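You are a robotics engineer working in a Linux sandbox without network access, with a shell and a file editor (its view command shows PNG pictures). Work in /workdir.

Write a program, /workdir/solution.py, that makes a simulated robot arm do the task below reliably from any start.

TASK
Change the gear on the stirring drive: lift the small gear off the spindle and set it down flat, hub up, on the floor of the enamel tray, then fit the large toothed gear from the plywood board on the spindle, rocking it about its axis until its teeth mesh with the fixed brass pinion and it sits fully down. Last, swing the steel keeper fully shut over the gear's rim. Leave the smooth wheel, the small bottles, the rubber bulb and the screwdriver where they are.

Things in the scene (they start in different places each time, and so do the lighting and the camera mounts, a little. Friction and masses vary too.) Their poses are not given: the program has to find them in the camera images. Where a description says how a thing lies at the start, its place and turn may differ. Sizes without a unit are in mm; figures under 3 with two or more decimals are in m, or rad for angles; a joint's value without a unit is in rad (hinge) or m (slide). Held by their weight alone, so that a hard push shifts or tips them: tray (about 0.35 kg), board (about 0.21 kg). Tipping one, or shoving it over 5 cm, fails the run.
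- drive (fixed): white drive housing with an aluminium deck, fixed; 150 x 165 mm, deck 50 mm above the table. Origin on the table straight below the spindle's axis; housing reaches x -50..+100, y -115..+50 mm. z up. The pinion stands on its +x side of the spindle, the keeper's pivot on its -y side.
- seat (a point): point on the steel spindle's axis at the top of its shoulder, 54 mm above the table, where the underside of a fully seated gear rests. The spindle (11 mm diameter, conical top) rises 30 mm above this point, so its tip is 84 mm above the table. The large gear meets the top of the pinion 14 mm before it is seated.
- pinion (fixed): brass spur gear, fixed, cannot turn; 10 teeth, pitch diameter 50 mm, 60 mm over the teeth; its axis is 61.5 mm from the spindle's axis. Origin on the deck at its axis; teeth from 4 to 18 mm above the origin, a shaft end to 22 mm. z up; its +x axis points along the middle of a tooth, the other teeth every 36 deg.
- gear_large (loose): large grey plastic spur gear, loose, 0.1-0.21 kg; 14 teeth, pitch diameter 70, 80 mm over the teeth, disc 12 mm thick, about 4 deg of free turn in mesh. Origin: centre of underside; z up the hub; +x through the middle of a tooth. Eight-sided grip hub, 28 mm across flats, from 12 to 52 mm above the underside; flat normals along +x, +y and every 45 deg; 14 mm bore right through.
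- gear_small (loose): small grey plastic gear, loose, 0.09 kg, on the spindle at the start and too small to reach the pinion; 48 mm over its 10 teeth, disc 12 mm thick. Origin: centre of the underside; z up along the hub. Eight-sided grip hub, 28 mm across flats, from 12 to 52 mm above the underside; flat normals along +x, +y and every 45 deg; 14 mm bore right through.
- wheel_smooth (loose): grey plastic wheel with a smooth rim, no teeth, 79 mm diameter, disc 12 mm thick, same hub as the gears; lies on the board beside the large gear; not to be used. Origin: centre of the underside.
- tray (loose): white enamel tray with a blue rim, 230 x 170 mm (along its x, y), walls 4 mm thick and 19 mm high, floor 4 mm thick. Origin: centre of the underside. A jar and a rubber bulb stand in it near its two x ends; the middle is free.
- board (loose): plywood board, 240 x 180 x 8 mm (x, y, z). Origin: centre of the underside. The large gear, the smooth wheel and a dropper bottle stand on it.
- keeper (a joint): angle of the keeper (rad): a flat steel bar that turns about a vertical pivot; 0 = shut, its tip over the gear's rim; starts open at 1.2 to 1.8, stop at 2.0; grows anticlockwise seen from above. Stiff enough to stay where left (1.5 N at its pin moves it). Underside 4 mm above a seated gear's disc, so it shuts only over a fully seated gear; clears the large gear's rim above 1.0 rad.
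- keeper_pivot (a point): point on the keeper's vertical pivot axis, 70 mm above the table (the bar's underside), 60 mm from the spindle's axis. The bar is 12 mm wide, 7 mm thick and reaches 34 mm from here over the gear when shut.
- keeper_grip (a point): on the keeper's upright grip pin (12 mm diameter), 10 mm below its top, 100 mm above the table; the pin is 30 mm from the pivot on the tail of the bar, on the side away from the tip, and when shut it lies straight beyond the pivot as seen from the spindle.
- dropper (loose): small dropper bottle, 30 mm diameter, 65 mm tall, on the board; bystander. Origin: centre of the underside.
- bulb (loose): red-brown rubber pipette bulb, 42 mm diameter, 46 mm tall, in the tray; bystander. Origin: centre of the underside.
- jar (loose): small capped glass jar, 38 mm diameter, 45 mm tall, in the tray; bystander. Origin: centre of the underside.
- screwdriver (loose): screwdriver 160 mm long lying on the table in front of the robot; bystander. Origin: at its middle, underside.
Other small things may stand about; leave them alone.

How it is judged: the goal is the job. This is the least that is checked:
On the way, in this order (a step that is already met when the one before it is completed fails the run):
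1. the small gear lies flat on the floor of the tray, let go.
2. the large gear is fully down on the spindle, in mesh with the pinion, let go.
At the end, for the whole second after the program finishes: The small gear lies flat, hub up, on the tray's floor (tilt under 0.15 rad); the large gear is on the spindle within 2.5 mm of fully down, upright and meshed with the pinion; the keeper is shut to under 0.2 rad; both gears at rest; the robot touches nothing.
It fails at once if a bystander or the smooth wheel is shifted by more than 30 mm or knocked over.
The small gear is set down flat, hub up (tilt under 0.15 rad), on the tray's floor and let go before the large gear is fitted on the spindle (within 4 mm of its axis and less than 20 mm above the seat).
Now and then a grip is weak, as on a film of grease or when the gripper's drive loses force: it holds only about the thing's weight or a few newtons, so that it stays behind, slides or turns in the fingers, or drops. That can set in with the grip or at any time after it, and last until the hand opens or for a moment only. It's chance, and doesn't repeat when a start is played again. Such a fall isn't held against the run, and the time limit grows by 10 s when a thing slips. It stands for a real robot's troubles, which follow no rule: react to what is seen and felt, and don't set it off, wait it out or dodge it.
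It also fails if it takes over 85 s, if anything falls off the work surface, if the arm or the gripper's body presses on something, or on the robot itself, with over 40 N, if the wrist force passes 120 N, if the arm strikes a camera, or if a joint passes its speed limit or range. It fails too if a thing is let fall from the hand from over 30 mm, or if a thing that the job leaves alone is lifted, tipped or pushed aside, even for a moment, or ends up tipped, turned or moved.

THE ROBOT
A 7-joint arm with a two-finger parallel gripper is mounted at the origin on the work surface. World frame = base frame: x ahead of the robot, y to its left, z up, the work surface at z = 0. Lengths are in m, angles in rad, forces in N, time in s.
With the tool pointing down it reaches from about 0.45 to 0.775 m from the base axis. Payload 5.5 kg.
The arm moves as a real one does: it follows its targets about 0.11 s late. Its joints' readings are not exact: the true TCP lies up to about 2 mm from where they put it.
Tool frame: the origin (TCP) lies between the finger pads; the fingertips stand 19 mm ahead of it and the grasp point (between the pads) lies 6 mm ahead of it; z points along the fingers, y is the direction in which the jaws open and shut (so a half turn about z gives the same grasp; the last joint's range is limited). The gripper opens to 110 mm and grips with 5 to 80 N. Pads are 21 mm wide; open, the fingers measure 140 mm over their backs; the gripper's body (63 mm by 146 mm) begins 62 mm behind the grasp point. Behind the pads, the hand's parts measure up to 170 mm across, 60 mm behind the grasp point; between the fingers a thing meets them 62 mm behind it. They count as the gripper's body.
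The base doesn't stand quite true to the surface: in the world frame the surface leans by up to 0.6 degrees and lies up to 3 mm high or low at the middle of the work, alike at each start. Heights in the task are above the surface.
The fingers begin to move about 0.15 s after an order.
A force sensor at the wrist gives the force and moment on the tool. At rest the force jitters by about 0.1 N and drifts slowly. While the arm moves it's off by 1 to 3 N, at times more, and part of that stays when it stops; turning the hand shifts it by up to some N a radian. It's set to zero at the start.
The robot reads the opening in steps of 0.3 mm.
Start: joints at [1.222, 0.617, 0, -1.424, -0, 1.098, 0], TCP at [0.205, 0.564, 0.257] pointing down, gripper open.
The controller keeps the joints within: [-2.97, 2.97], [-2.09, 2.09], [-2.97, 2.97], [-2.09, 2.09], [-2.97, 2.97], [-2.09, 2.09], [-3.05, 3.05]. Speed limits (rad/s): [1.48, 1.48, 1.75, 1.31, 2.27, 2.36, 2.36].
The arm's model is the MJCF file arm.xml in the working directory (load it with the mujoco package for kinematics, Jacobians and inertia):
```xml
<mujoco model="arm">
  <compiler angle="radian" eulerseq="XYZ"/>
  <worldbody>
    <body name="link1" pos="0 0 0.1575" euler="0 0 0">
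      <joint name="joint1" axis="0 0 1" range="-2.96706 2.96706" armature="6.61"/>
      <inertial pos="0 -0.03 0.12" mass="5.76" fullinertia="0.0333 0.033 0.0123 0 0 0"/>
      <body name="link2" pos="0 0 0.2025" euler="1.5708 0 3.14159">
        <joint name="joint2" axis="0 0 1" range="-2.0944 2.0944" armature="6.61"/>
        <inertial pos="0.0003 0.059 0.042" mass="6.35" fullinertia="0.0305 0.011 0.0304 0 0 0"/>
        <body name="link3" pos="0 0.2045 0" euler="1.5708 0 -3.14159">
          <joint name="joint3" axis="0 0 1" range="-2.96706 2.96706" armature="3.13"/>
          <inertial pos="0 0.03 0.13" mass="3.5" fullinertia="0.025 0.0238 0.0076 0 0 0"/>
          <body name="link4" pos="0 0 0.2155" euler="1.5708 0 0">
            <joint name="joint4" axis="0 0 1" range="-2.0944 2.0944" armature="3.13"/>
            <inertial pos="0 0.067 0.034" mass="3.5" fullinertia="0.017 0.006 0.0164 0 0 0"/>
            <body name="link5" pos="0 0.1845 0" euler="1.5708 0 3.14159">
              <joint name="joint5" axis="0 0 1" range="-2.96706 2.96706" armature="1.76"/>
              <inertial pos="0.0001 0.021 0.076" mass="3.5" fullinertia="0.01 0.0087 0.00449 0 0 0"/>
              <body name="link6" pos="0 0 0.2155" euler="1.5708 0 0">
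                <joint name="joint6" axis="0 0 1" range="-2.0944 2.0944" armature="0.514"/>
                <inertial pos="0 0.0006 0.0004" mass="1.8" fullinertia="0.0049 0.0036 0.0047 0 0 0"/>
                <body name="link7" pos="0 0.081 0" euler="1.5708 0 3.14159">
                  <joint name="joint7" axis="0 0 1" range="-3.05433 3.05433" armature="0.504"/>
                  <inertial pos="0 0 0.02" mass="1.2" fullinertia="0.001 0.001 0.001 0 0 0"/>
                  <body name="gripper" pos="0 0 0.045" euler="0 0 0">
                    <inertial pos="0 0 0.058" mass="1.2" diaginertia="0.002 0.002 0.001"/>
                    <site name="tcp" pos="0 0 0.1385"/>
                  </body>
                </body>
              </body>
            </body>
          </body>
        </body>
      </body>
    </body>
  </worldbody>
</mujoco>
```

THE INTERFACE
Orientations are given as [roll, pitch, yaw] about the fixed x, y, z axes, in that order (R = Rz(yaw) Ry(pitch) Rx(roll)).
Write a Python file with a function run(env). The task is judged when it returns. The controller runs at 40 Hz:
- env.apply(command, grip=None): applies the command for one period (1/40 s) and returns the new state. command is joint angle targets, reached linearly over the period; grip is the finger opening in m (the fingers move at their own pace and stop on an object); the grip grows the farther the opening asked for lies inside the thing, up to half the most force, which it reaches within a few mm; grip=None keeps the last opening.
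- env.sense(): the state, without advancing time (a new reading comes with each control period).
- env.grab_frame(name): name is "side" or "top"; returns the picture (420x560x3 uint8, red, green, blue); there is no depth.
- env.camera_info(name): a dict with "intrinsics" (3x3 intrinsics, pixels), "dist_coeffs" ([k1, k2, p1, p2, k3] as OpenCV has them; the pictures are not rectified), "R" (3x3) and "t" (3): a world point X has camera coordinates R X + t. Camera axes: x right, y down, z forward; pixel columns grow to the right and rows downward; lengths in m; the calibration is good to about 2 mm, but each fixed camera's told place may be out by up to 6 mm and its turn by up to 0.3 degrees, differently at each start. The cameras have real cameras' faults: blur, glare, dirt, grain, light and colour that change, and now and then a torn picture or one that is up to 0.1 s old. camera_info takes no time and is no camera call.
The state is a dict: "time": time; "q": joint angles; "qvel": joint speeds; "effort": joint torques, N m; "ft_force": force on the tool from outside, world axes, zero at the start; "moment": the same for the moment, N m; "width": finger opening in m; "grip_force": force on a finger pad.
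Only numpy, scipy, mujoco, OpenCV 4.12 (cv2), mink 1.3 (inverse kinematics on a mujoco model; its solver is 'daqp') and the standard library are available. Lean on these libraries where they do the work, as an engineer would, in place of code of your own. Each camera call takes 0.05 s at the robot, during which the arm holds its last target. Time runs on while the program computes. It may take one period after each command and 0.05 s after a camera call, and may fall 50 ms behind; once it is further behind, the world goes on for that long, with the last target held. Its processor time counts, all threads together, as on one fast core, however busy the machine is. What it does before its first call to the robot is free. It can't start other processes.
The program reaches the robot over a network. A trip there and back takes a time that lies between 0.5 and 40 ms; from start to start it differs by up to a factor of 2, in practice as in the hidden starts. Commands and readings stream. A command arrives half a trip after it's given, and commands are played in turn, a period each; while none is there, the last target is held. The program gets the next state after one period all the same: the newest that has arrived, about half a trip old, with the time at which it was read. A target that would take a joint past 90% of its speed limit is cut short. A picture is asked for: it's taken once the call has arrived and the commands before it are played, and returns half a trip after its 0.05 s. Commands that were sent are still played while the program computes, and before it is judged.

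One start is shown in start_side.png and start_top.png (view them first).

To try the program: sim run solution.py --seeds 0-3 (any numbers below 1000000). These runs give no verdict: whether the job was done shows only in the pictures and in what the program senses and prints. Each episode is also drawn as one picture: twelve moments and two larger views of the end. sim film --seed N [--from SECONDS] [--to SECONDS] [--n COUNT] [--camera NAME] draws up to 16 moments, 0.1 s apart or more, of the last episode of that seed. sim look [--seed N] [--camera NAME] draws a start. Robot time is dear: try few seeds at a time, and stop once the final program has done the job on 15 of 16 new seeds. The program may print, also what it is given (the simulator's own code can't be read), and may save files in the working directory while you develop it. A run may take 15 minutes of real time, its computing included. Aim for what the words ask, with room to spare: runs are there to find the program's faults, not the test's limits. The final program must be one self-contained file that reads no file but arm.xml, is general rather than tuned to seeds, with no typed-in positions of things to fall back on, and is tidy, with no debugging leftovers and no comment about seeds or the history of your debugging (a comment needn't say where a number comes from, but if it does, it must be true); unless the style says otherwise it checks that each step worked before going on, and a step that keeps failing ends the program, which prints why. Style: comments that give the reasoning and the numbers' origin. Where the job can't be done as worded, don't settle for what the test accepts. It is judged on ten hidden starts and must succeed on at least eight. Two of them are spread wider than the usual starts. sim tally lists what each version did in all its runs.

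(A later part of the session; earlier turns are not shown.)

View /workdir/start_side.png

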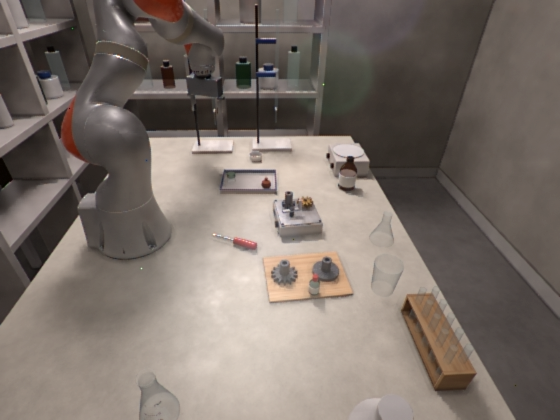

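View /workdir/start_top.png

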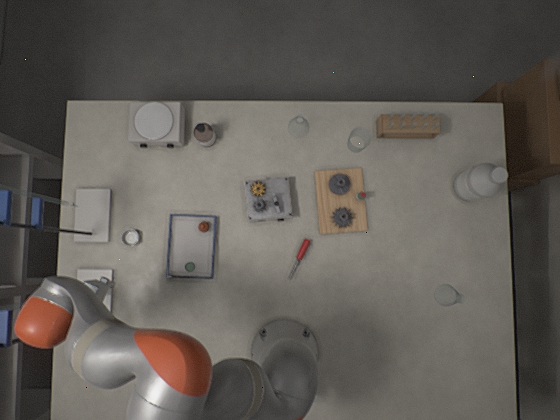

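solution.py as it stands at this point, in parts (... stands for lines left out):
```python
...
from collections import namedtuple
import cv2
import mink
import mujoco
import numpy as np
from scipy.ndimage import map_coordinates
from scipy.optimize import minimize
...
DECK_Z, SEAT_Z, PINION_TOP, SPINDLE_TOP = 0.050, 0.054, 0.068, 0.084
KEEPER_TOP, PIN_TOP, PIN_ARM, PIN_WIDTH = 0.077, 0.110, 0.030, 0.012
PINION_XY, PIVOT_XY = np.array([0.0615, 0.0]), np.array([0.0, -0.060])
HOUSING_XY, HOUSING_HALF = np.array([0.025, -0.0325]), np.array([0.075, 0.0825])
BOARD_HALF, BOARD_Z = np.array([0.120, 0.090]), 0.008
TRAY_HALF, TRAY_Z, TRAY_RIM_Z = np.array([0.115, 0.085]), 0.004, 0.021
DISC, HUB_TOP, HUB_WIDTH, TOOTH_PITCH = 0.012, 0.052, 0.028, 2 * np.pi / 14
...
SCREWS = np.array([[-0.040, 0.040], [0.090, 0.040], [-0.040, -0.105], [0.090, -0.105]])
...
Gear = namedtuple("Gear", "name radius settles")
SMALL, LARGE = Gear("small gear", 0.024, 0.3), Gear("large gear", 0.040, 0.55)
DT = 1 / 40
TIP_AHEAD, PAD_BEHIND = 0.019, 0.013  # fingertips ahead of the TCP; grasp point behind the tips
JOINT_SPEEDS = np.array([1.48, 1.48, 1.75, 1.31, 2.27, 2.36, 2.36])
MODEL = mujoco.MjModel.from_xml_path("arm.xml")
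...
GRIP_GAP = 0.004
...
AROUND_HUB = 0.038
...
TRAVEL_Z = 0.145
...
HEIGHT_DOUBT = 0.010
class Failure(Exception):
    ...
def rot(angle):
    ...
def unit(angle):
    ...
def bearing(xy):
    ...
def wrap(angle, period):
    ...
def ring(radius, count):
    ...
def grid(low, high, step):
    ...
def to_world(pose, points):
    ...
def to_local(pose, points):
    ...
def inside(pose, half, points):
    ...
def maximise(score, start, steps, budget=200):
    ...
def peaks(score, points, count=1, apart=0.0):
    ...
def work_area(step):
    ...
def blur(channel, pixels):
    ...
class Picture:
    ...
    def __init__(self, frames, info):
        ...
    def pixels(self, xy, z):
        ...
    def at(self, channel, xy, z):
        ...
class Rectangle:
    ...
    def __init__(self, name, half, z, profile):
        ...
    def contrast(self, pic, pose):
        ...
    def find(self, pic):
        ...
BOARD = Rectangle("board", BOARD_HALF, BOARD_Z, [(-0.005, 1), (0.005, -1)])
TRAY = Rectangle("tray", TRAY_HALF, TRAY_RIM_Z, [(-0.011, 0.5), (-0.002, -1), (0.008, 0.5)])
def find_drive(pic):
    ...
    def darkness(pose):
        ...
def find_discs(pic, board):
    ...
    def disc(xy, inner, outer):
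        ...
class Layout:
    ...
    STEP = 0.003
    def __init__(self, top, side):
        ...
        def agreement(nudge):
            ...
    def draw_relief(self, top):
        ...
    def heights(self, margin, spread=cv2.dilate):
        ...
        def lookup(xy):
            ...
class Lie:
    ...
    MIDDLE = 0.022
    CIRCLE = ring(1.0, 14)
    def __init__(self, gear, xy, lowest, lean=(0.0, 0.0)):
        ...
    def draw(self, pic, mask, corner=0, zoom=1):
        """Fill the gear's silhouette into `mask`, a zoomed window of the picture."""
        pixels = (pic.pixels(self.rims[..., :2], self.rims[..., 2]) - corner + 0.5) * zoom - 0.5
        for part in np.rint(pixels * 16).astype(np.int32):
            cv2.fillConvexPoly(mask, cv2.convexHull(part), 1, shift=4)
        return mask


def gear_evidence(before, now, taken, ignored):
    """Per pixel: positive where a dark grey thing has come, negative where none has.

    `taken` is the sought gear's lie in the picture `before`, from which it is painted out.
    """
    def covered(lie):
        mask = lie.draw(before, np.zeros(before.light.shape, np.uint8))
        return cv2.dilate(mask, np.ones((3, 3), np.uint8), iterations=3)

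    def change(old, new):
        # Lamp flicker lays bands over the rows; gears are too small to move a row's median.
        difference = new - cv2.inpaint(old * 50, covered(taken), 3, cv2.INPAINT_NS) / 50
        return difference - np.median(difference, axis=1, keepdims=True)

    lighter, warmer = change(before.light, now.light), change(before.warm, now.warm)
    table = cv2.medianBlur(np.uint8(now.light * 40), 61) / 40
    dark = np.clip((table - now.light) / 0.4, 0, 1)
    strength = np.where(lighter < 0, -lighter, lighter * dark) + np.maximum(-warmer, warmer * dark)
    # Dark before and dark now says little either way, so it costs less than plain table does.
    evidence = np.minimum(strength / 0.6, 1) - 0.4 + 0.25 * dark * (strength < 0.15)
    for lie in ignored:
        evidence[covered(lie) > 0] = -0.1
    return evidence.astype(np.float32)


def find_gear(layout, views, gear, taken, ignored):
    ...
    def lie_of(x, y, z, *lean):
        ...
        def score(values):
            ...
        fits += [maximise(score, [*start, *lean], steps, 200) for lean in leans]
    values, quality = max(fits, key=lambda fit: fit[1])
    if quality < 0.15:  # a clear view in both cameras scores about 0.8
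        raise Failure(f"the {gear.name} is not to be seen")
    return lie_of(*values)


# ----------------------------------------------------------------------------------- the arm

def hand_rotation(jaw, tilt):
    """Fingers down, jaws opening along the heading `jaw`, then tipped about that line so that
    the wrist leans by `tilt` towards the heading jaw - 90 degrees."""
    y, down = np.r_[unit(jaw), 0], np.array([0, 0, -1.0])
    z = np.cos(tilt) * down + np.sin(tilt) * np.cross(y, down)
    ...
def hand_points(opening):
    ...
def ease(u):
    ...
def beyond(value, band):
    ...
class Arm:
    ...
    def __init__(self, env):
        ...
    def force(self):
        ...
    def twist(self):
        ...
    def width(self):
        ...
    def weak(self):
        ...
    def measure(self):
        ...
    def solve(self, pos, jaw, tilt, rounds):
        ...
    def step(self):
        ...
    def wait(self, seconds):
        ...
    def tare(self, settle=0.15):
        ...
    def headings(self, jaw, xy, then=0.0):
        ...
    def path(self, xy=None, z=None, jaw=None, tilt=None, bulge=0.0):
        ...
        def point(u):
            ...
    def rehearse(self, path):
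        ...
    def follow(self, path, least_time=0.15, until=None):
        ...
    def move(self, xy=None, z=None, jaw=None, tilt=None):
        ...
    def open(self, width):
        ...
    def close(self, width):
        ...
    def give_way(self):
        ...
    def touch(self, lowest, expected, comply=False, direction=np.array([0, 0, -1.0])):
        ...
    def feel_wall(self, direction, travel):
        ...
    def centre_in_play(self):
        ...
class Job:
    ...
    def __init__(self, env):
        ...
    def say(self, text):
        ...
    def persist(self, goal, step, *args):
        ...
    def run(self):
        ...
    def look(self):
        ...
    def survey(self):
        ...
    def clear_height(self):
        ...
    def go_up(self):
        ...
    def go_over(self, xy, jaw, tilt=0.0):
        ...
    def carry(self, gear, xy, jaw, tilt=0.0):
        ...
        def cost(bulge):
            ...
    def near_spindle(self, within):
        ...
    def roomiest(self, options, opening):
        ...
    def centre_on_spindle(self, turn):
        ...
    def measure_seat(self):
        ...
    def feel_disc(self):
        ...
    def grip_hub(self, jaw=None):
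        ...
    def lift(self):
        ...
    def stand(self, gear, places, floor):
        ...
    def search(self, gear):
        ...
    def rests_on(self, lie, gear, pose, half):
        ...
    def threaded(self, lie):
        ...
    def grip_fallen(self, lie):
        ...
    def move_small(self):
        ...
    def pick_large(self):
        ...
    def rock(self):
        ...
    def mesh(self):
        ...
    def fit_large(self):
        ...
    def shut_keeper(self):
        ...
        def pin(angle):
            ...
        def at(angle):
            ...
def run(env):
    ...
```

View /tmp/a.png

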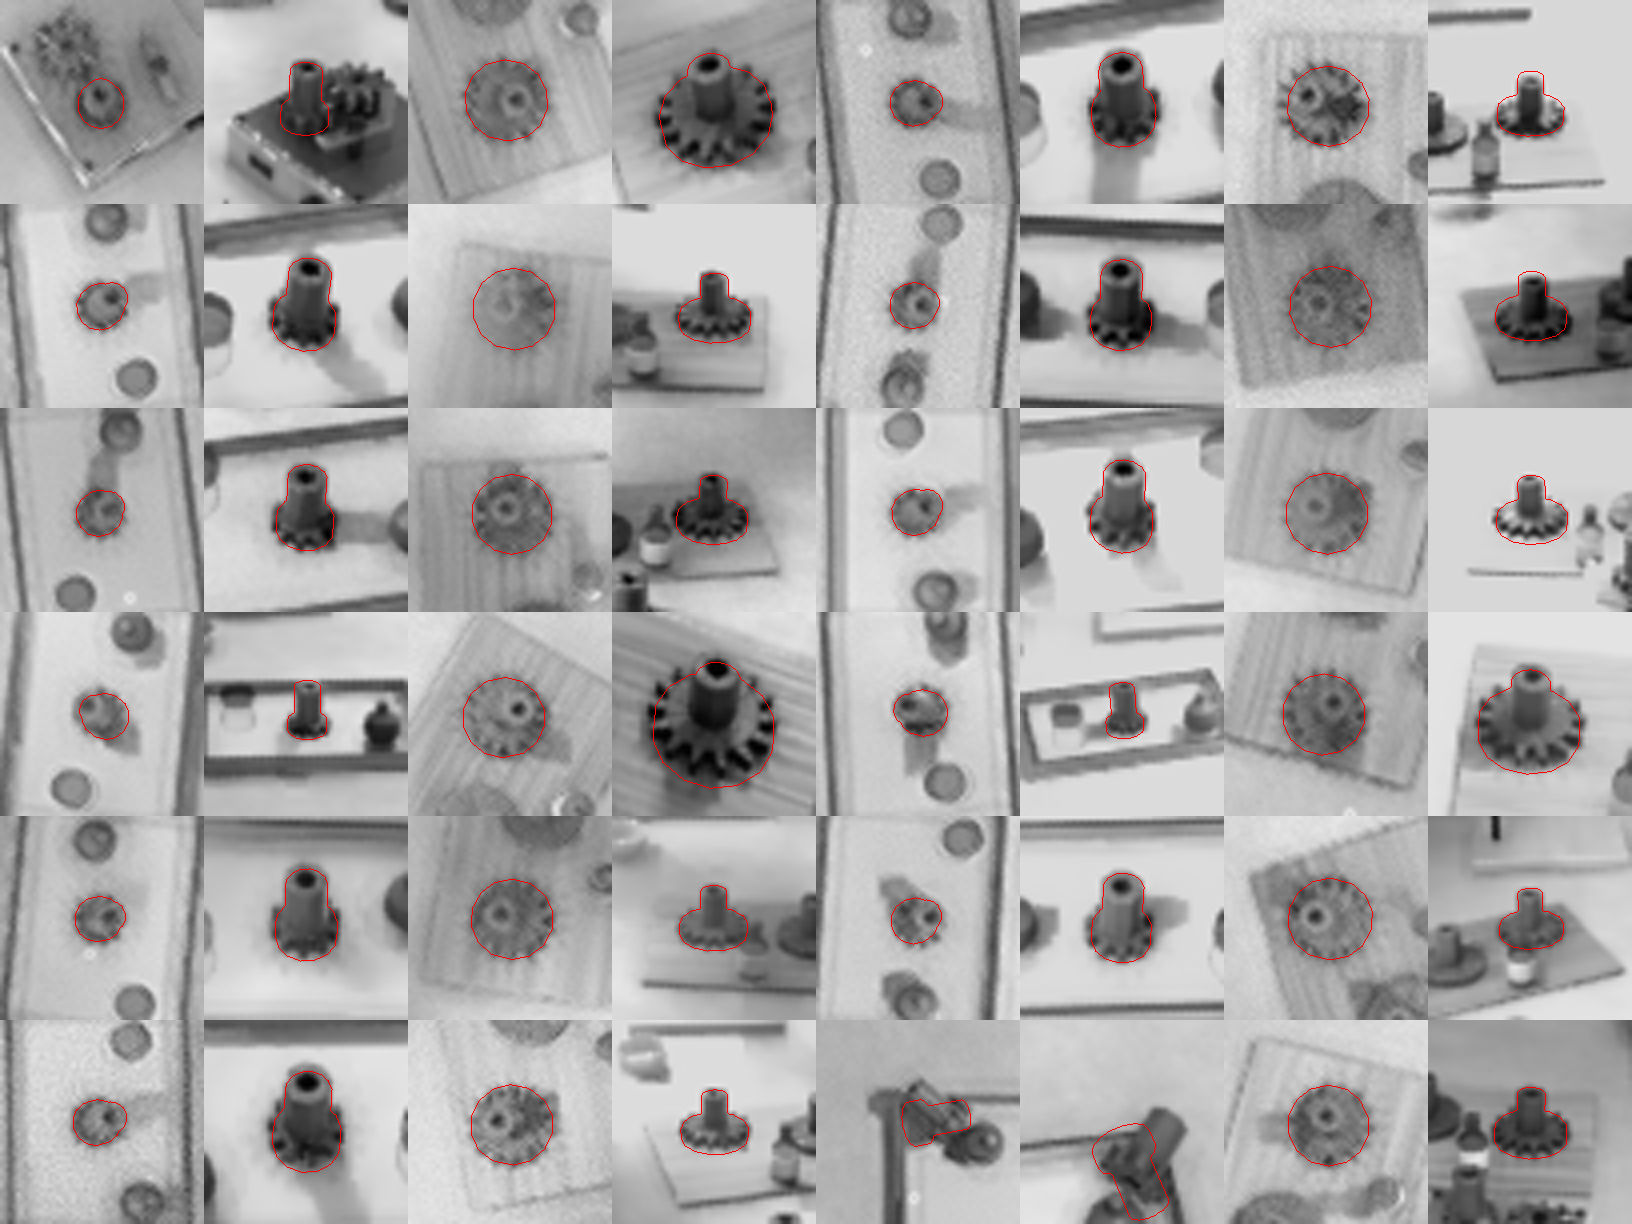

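```bash
cd /workdir; ls; wc -l full.py solution.py; cat > t2.py <<'E'
import full as S, pickle,numpy as np,cv2
d=pickle.load(open('data/run_045896.pkl','rb')); F={c:[x[2] for x in d['frames'] if x[1]==c] for c in('top','side')}
v0=[S.Picture(F[c][:5],d['info'][c]) for c in F]; v1=[S.Picture(F[c][-5:],d['info'][c]) for c in F]
lay=S.Layout(*v0); rows=[]
for c,a,b in zip(F,v0,v1):
    e=S.gear_evidence(a,b,S.Lie(S.SMALL,lay.drive[:2],.054),[]); uv=tuple(np.rint(a.pixels([.521,-.339],.03)))
    ims=[np.mean(F[c][-5:],0).astype(np.float32)[...,::-1]*1.5,cv2.cvtColor(128+200*e,8),cv2.cvtColor(200+130*(b.light-a.light),8)]
    rows.append(np.hstack([cv2.resize(cv2.getRectSubPix(np.ascontiguousarray(i),(45,45),uv),None,fx=10,fy=10,interpolation=2) for i in ims]))
cv2.imwrite('/tmp/a.png',np.clip(np.vstack(rows),0,255).astype(np.uint8))
E
python t2.py
```

View /tmp/a.png

```text
arm.xml
arm0.py
body.py
build.sh
cap.py
crop.py
data
dev.py
drop.py
exp1.py
full.py
head.py
mont.py
percep.py
pics
rec.py
show.py
slips.py
solution.py
start_side.png
start_top.png
t1.py
util.py
v.py
v2.py
v3.py
  1074 full.py
  1062 solution.py
  2136 total
```

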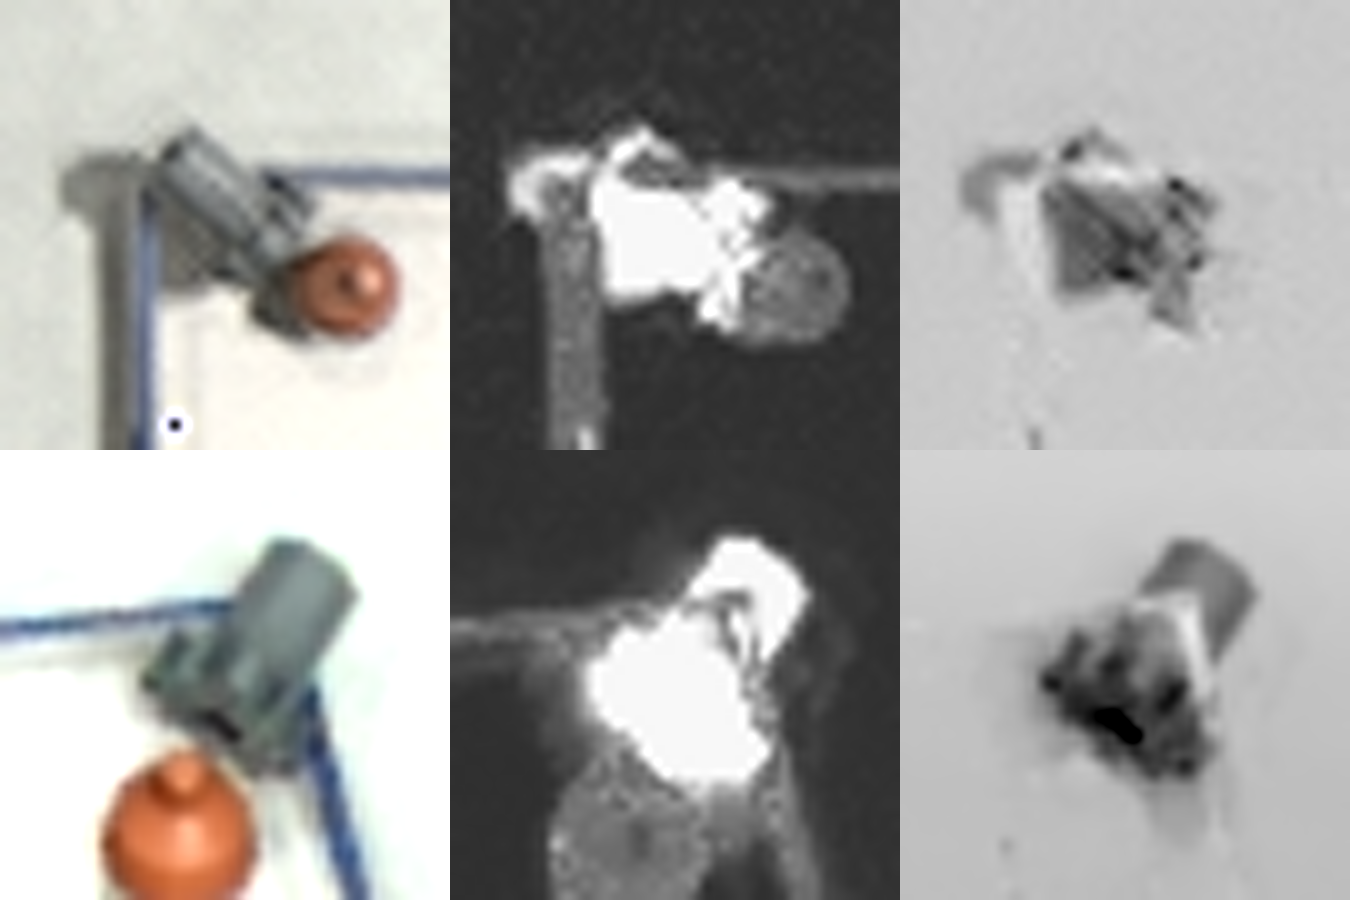

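```bash
cd /workdir; cat > ed1.py <<'E'
s=open('full.py').read()
a=s.index("def gear_evidence("); b=s.index("# ----------------------------------------------------------------------------------- the arm")
s=s[:a]+'''def gear_evidence(before, now, sample, taken, ignored):
    """Per pixel: positive where a gear-grey thing has come, negative where none has.

    In the picture `before`, `sample` is the lie of a gear that shows how dark gears are, and
    `taken` that of the sought gear, which is painted out.
    """
    def covered(lie, grow):
        mask = lie.draw(before, np.zeros(before.light.shape, np.uint8))
        return cv2.dilate(mask, np.ones((2 * grow + 1,) * 2, np.uint8))

    def change(old, new):
        # Lamp flicker lays bands over the rows; gears are too small to move a row's median.
        difference = new - cv2.inpaint(old * 50, covered(taken, 3), 3, cv2.INPAINT_NS) / 50
        return difference - np.median(difference, axis=1, keepdims=True)

    def darkness(pic):
        return cv2.medianBlur(np.uint8(pic.light * 40), 81) / 40 - pic.light

    lighter, warmer = change(before.light, now.light), change(before.warm, now.warm)
    grey = max(np.mean(darkness(before)[covered(sample, 0) > 0]), 0.3)
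    changed = np.clip((abs(lighter) + 1.5 * abs(warmer)) / 0.25, 0, 1)
    # Hiding the wood's warmth counts like darkness; a shadow does not hide it.
    dark = np.clip((darkness(now) + np.maximum(-warmer, 0)) / grey, 0, 1)
    # Dark before and dark now says little either way, so it costs less than plain table does.
    evidence = dark * (0.3 + 0.7 * changed) - 0.45
    # A gear's outline is sharper than a shadow's: reward the dark side of every new edge.
    evidence += changed * np.clip(3 * (blur(now.light, 2) - now.light) / grey, -0.5, 0.5)
    for lie in ignored:
        evidence[covered(lie, 3) > 0] = -0.1
    return evidence.astype(np.float32)


def find_gear(layout, views, gear, taken, ignored):
    """Fit the gear's silhouette and bore to what has changed in both views. A shadow can pass
    for part of a gear in one view, but hardly in two."""
    sample = Lie(LARGE, layout.large, BOARD_Z)
    evidence = [gear_evidence(old, new, sample, taken, ignored)
                for old, new in zip(layout.views, views)]
    pits = [blur(pic.light, 2.5) - blur(pic.light, 0.6) for pic in views]
    highest, lowest = layout.heights(gear.radius), layout.heights(0.012, cv2.erode)
    area = work_area(0.005)
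    area = area[(np.linalg.norm(area, axis=-1) > 0.3) & (np.linalg.norm(area, axis=-1) < 0.85)]
    blobs = sum(pic.at(blur(image, gear.radius / 0.006), area, lowest(area) + 0.02) * weight
                for pic, image, weight in zip(layout.views, evidence, (1, 0.5)))
    xy, = peaks(blobs, area)

    def lie_of(x, y, z, *lean):
        xy = np.array([x, y])  # it neither floats nor sinks into what is under it
        return Lie(gear, xy, np.clip(z, lowest(xy), highest(xy)), lean or (0.0, 0.0))

    zoom, reach, windows = 3, 36, []
    for pic, image, pit in zip(layout.views, evidence, pits):
        middle = np.rint(pic.pixels(xy, lowest(xy) + 0.02))
        patch = cv2.getRectSubPix(image, (2 * reach + 1,) * 2, tuple(middle))
        # Count in upright silhouettes, so that a near and a far camera weigh the same.
        size = max(lie_of(*xy, 0).draw(pic, np.zeros_like(image, np.uint8)).sum(), 1) * zoom ** 2
        sight = -pic.info["R"].T @ pic.info["t"] - [*xy, 0]
        windows.append((pic, middle - reach, cv2.resize(patch, None, fx=zoom, fy=zoom) / size,
                        pit, sight / np.linalg.norm(sight)))

    def score(values):
        lie, total = lie_of(*values), 0.0
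        for pic, corner, patch, pit, sight in windows:
            total += np.vdot(lie.draw(pic, np.zeros_like(patch), corner, zoom), patch)
            facing = lie.axis @ sight
            bore = lie.origin + (HUB_TOP if facing > 0 else 0) * lie.axis
            depth = cv2.getRectSubPix(pit, (1, 1), tuple(pic.pixels(bore[:2], bore[2])))[0, 0]
            total += 0.12 * abs(facing) * np.tanh(depth / 0.25)
        return total

    # Place it roughly for each of many leans, then let the best few settle in all five variables.
    on_side = np.pi / 2 + np.arctan2(gear.radius - HUB_WIDTH / 2, HUB_TOP - DISC)
    start, steps = [*xy, lowest(xy) + 0.002], [0.008, 0.008, 0.008]
    rough = []
    for lean in np.vstack([ring(0.5, 6), ring(1.2, 10), ring(on_side, 12)]):
        place, quality = maximise(lambda place: score([*place, *lean]), start, steps, 30)
        rough.append((quality, [*place, *lean]))
    upright, quality = maximise(score, start, steps, 100)
    fits = [(upright, quality + 0.05)]  # a lean has to earn its two extra variables
    for guess in [[*upright, 0, 0]] + [guess for _, guess in sorted(rough, reverse=True)[:5]]:
        fits.append(maximise(score, guess, [0.004, 0.004, 0.006, 0.2, 0.2], 200))
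    values, quality = max(fits, key=lambda fit: fit[1])
    print('fits',[(round(float(q),2),round(float(np.hypot(*v[3:])),2) if len(v)>3 else 0) for v,q in fits], np.round(values,3)) #DBG
    if quality < 0.3:  # a clear view in both cameras scores about 1
        raise Failure(f"the {gear.name} is not to be seen")
    return lie_of(*values)


'''+s[b:]
open('full.py','w').write(s)
E
python ed1.py; OMP_NUM_THREADS=1 OPENBLAS_NUM_THREADS=1 python t1.py
```

View /tmp/a.png

```text
data/run_175480.pkl [3. 4.] 0.55
fits [(1.31, 0), (1.33, 0.18), (1.28, 0.39), (1.24, 1.84), (1.22, 1.24), (1.21, 0.43), (1.23, 1.93)] [0.627 0.019 0.05  0.153 0.087]
  small [ 108.2 -367. ] 0.05 0.18 0.36
fits [(1.33, 0), (1.28, 0.01), (1.06, 0.37), (1.07, 0.32), (1.05, 0.37), (0.92, 0.41), (1.0, 0.39)] [ 0.35  -0.329  0.018]
  large [ 0.7 -0.7] 0.008 0.0
data/run_142545.pkl [ 0.5 -1.5] 0.55
fits [(1.32, 0), (1.27, 0.01), (1.04, 0.35), (0.93, 1.83), (0.88, 1.12), (0.87, 0.61), (1.04, 0.36)] [ 0.408 -0.376  0.002]
  small [-0.6 -1.4] 0.004 0.0 0.38
fits [(0.99, 0), (0.97, 0.15), (0.9, 0.43), (0.9, 0.44), (0.71, 2.09), (0.71, 2.09), (0.7, 2.09)] [0.568 0.366 0.016]
  large [ -3.9 -16.5] 0.008 0.0
data/run_030648.pkl [-1.5  2. ] 0.56
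fits [(1.18, 0), (1.15, 0.06), (0.88, 0.35), (0.77, 0.43), (0.92, 0.37), (1.14, 0.05), (0.72, 1.77)] [ 0.609 -0.341  0.007]
  small [ 0.6 -0.4] 0.004 0.0 0.37
fits [(1.23, 0), (1.2, 0.06), (1.14, 0.42), (1.13, 0.38), (0.96, 2.09), (0.95, 2.09), (0.91, 2.12)] [0.505 0.259 0.005]
  large [ 1.9 -2.3] 0.008 0.0
data/run_138463.pkl [ 1.  -1.5] 0.57
fits [(1.29, 0), (1.25, 0.02), (1.03, 1.87), (1.03, 0.35), (0.94, 1.81), (1.03, 0.34), (1.04, 0.32)] [ 0.453 -0.3    0.013]
  small [1.5 0.4] 0.004 0.0 0.39
fits [(1.17, 0), (1.13, 0.0), (0.93, 0.46), (1.02, 0.21), (0.77, 0.32), (0.73, 0.37), (0.7, 2.09)] [0.495 0.273 0.01 ]
  large [ 0.6 -3.1] 0.008 0.0
data/run_101213.pkl [0.  2.5] 0.58
fits [(1.29, 0), (1.25, 0.03), (1.02, 0.32), (0.88, 1.91), (0.9, 1.78), (0.87, 1.77), (1.25, 0.05)] [ 0.537 -0.278  0.007]
  small [0.6 0.9] 0.004 0.0 0.42
fits [(1.28, 0), (1.25, 0.06), (1.17, 0.38), (1.17, 0.37), (0.92, 2.1), (0.93, 2.09), (0.92, 2.09)] [0.587 0.246 0.013]
  large [-0.2  0.1] 0.008 0.0
data/run_032952.pkl [0.  0.5] 0.57
fits [(1.46, 0), (1.41, 0.04), (1.23, 0.33), (1.19, 0.36), (1.42, 0.04), (1.09, 2.07), (1.03, 1.24)] [ 0.567 -0.34   0.003]
  small [-1.   1.5] 0.004 0.0 0.38
fits [(1.15, 0), (1.14, 0.08), (1.03, 0.37), (1.03, 0.34), (0.85, 2.09), (0.84, 2.09), (0.81, 2.1)] [0.548 0.28  0.008]
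  large [-0.4  0.8] 0.008 0.0
data/run_069106.pkl [1. 1.] 0.59
fits [(1.21, 0), (1.16, 0.01), (1.05, 0.54), (1.16, 0.06), (1.06, 0.35), (0.96, 1.3), (1.17, 0.06)] [ 0.533  0.348 -0.002]
  small [-2.7 -2. ] 0.004 0.0 0.37
fits [(1.1, 0), (1.09, 0.1), (1.05, 0.32), (0.94, 0.48), (1.02, 0.33), (0.86, 0.39), (0.81, 2.13)] [ 0.531 -0.417  0.008]
  large [-0.2  3.1] 0.008 0.0
data/run_035728.pkl [-1.  1.] 0.57
fits [(1.42, 0), (1.4, 0.11), (1.22, 0.49), (1.27, 0.59), (1.4, 0.07), (1.22, 0.39), (1.13, 1.25)] [0.42  0.417 0.005]
  small [-2.5 -2. ] 0.004 0.0 0.38
fits [(1.23, 0), (1.25, 0.1), (1.13, 0.43), (1.09, 0.38), (1.1, 0.28), (0.91, 2.08), (1.25, 0.09)] [ 0.551 -0.274  0.009  0.078  0.065]
  large [-3.5 -1. ] 0.008 0.1
data/run_198278.pkl [-1.5  0. ] 0.58
fits [(1.37, 0), (1.33, 0.05), (0.99, 0.5), (0.92, 1.81), (0.91, 0.57), (1.33, 0.06), (1.34, 0.06)] [ 0.466 -0.338  0.005]
  small [0.7 2.1] 0.004 0.0 0.39
fits [(1.43, 0), (1.38, 0.01), (1.28, 0.37), (1.28, 0.37), (1.02, 2.09), (0.99, 2.09), (0.99, 2.1)] [0.515 0.363 0.01 ]
  large [1.4 0.2] 0.008 0.0
data/run_298564.pkl [0.  1.5] 0.58
fits [(1.44, 0), (1.42, 0.08), (1.42, 0.08), (1.14, 0.56), (1.08, 1.8), (1.1, 1.69), (1.13, 1.64)] [ 0.544 -0.323  0.011]
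  small [ 0.7 -9.7] 0.004 0.0 0.40
fits [(1.4, 0), (1.36, 0.02), (1.2, 0.35), (1.2, 0.33), (0.88, 2.09), (0.86, 2.09), (0.83, 2.13)] [0.465 0.466 0.014]
  large [ 1.1 -2.3] 0.008 0.0
data/run_141114.pkl [-3.5  1.5] 0.58
fits [(1.28, 0), (1.24, 0.05), (0.94, 1.9), (1.0, 0.34), (0.97, 0.31), (0.86, 0.62), (0.86, 2.06)] [ 0.491 -0.432  0.006]
  small [-1.3  0.2] 0.004 0.0 0.37
fits [(1.24, 0), (1.21, 0.07), (1.08, 0.39), (1.09, 0.49), (0.94, 2.09), (0.93, 2.09), (0.89, 2.1)] [0.503 0.388 0.006]
  large [-0.1  0. ] 0.008 0.0
data/run_045896.pkl [-1.   1.5] 0.57
fits [(1.14, 0), (1.16, 0.27), (1.24, 1.59), (1.27, 1.38), (1.2, 1.89), (1.26, 1.28), (1.17, 0.35)] [ 0.53  -0.338  0.008  0.786  1.132]
  small [88.8 36.7] 0.008 1.38 0.38
fits [(1.41, 0), (1.38, 0.06), (1.21, 0.46), (1.22, 0.41), (1.01, 2.15), (1.0, 2.1), (1.19, 0.37)] [0.61  0.212 0.006]
  large [-1.9  1.2] 0.008 0.0
```

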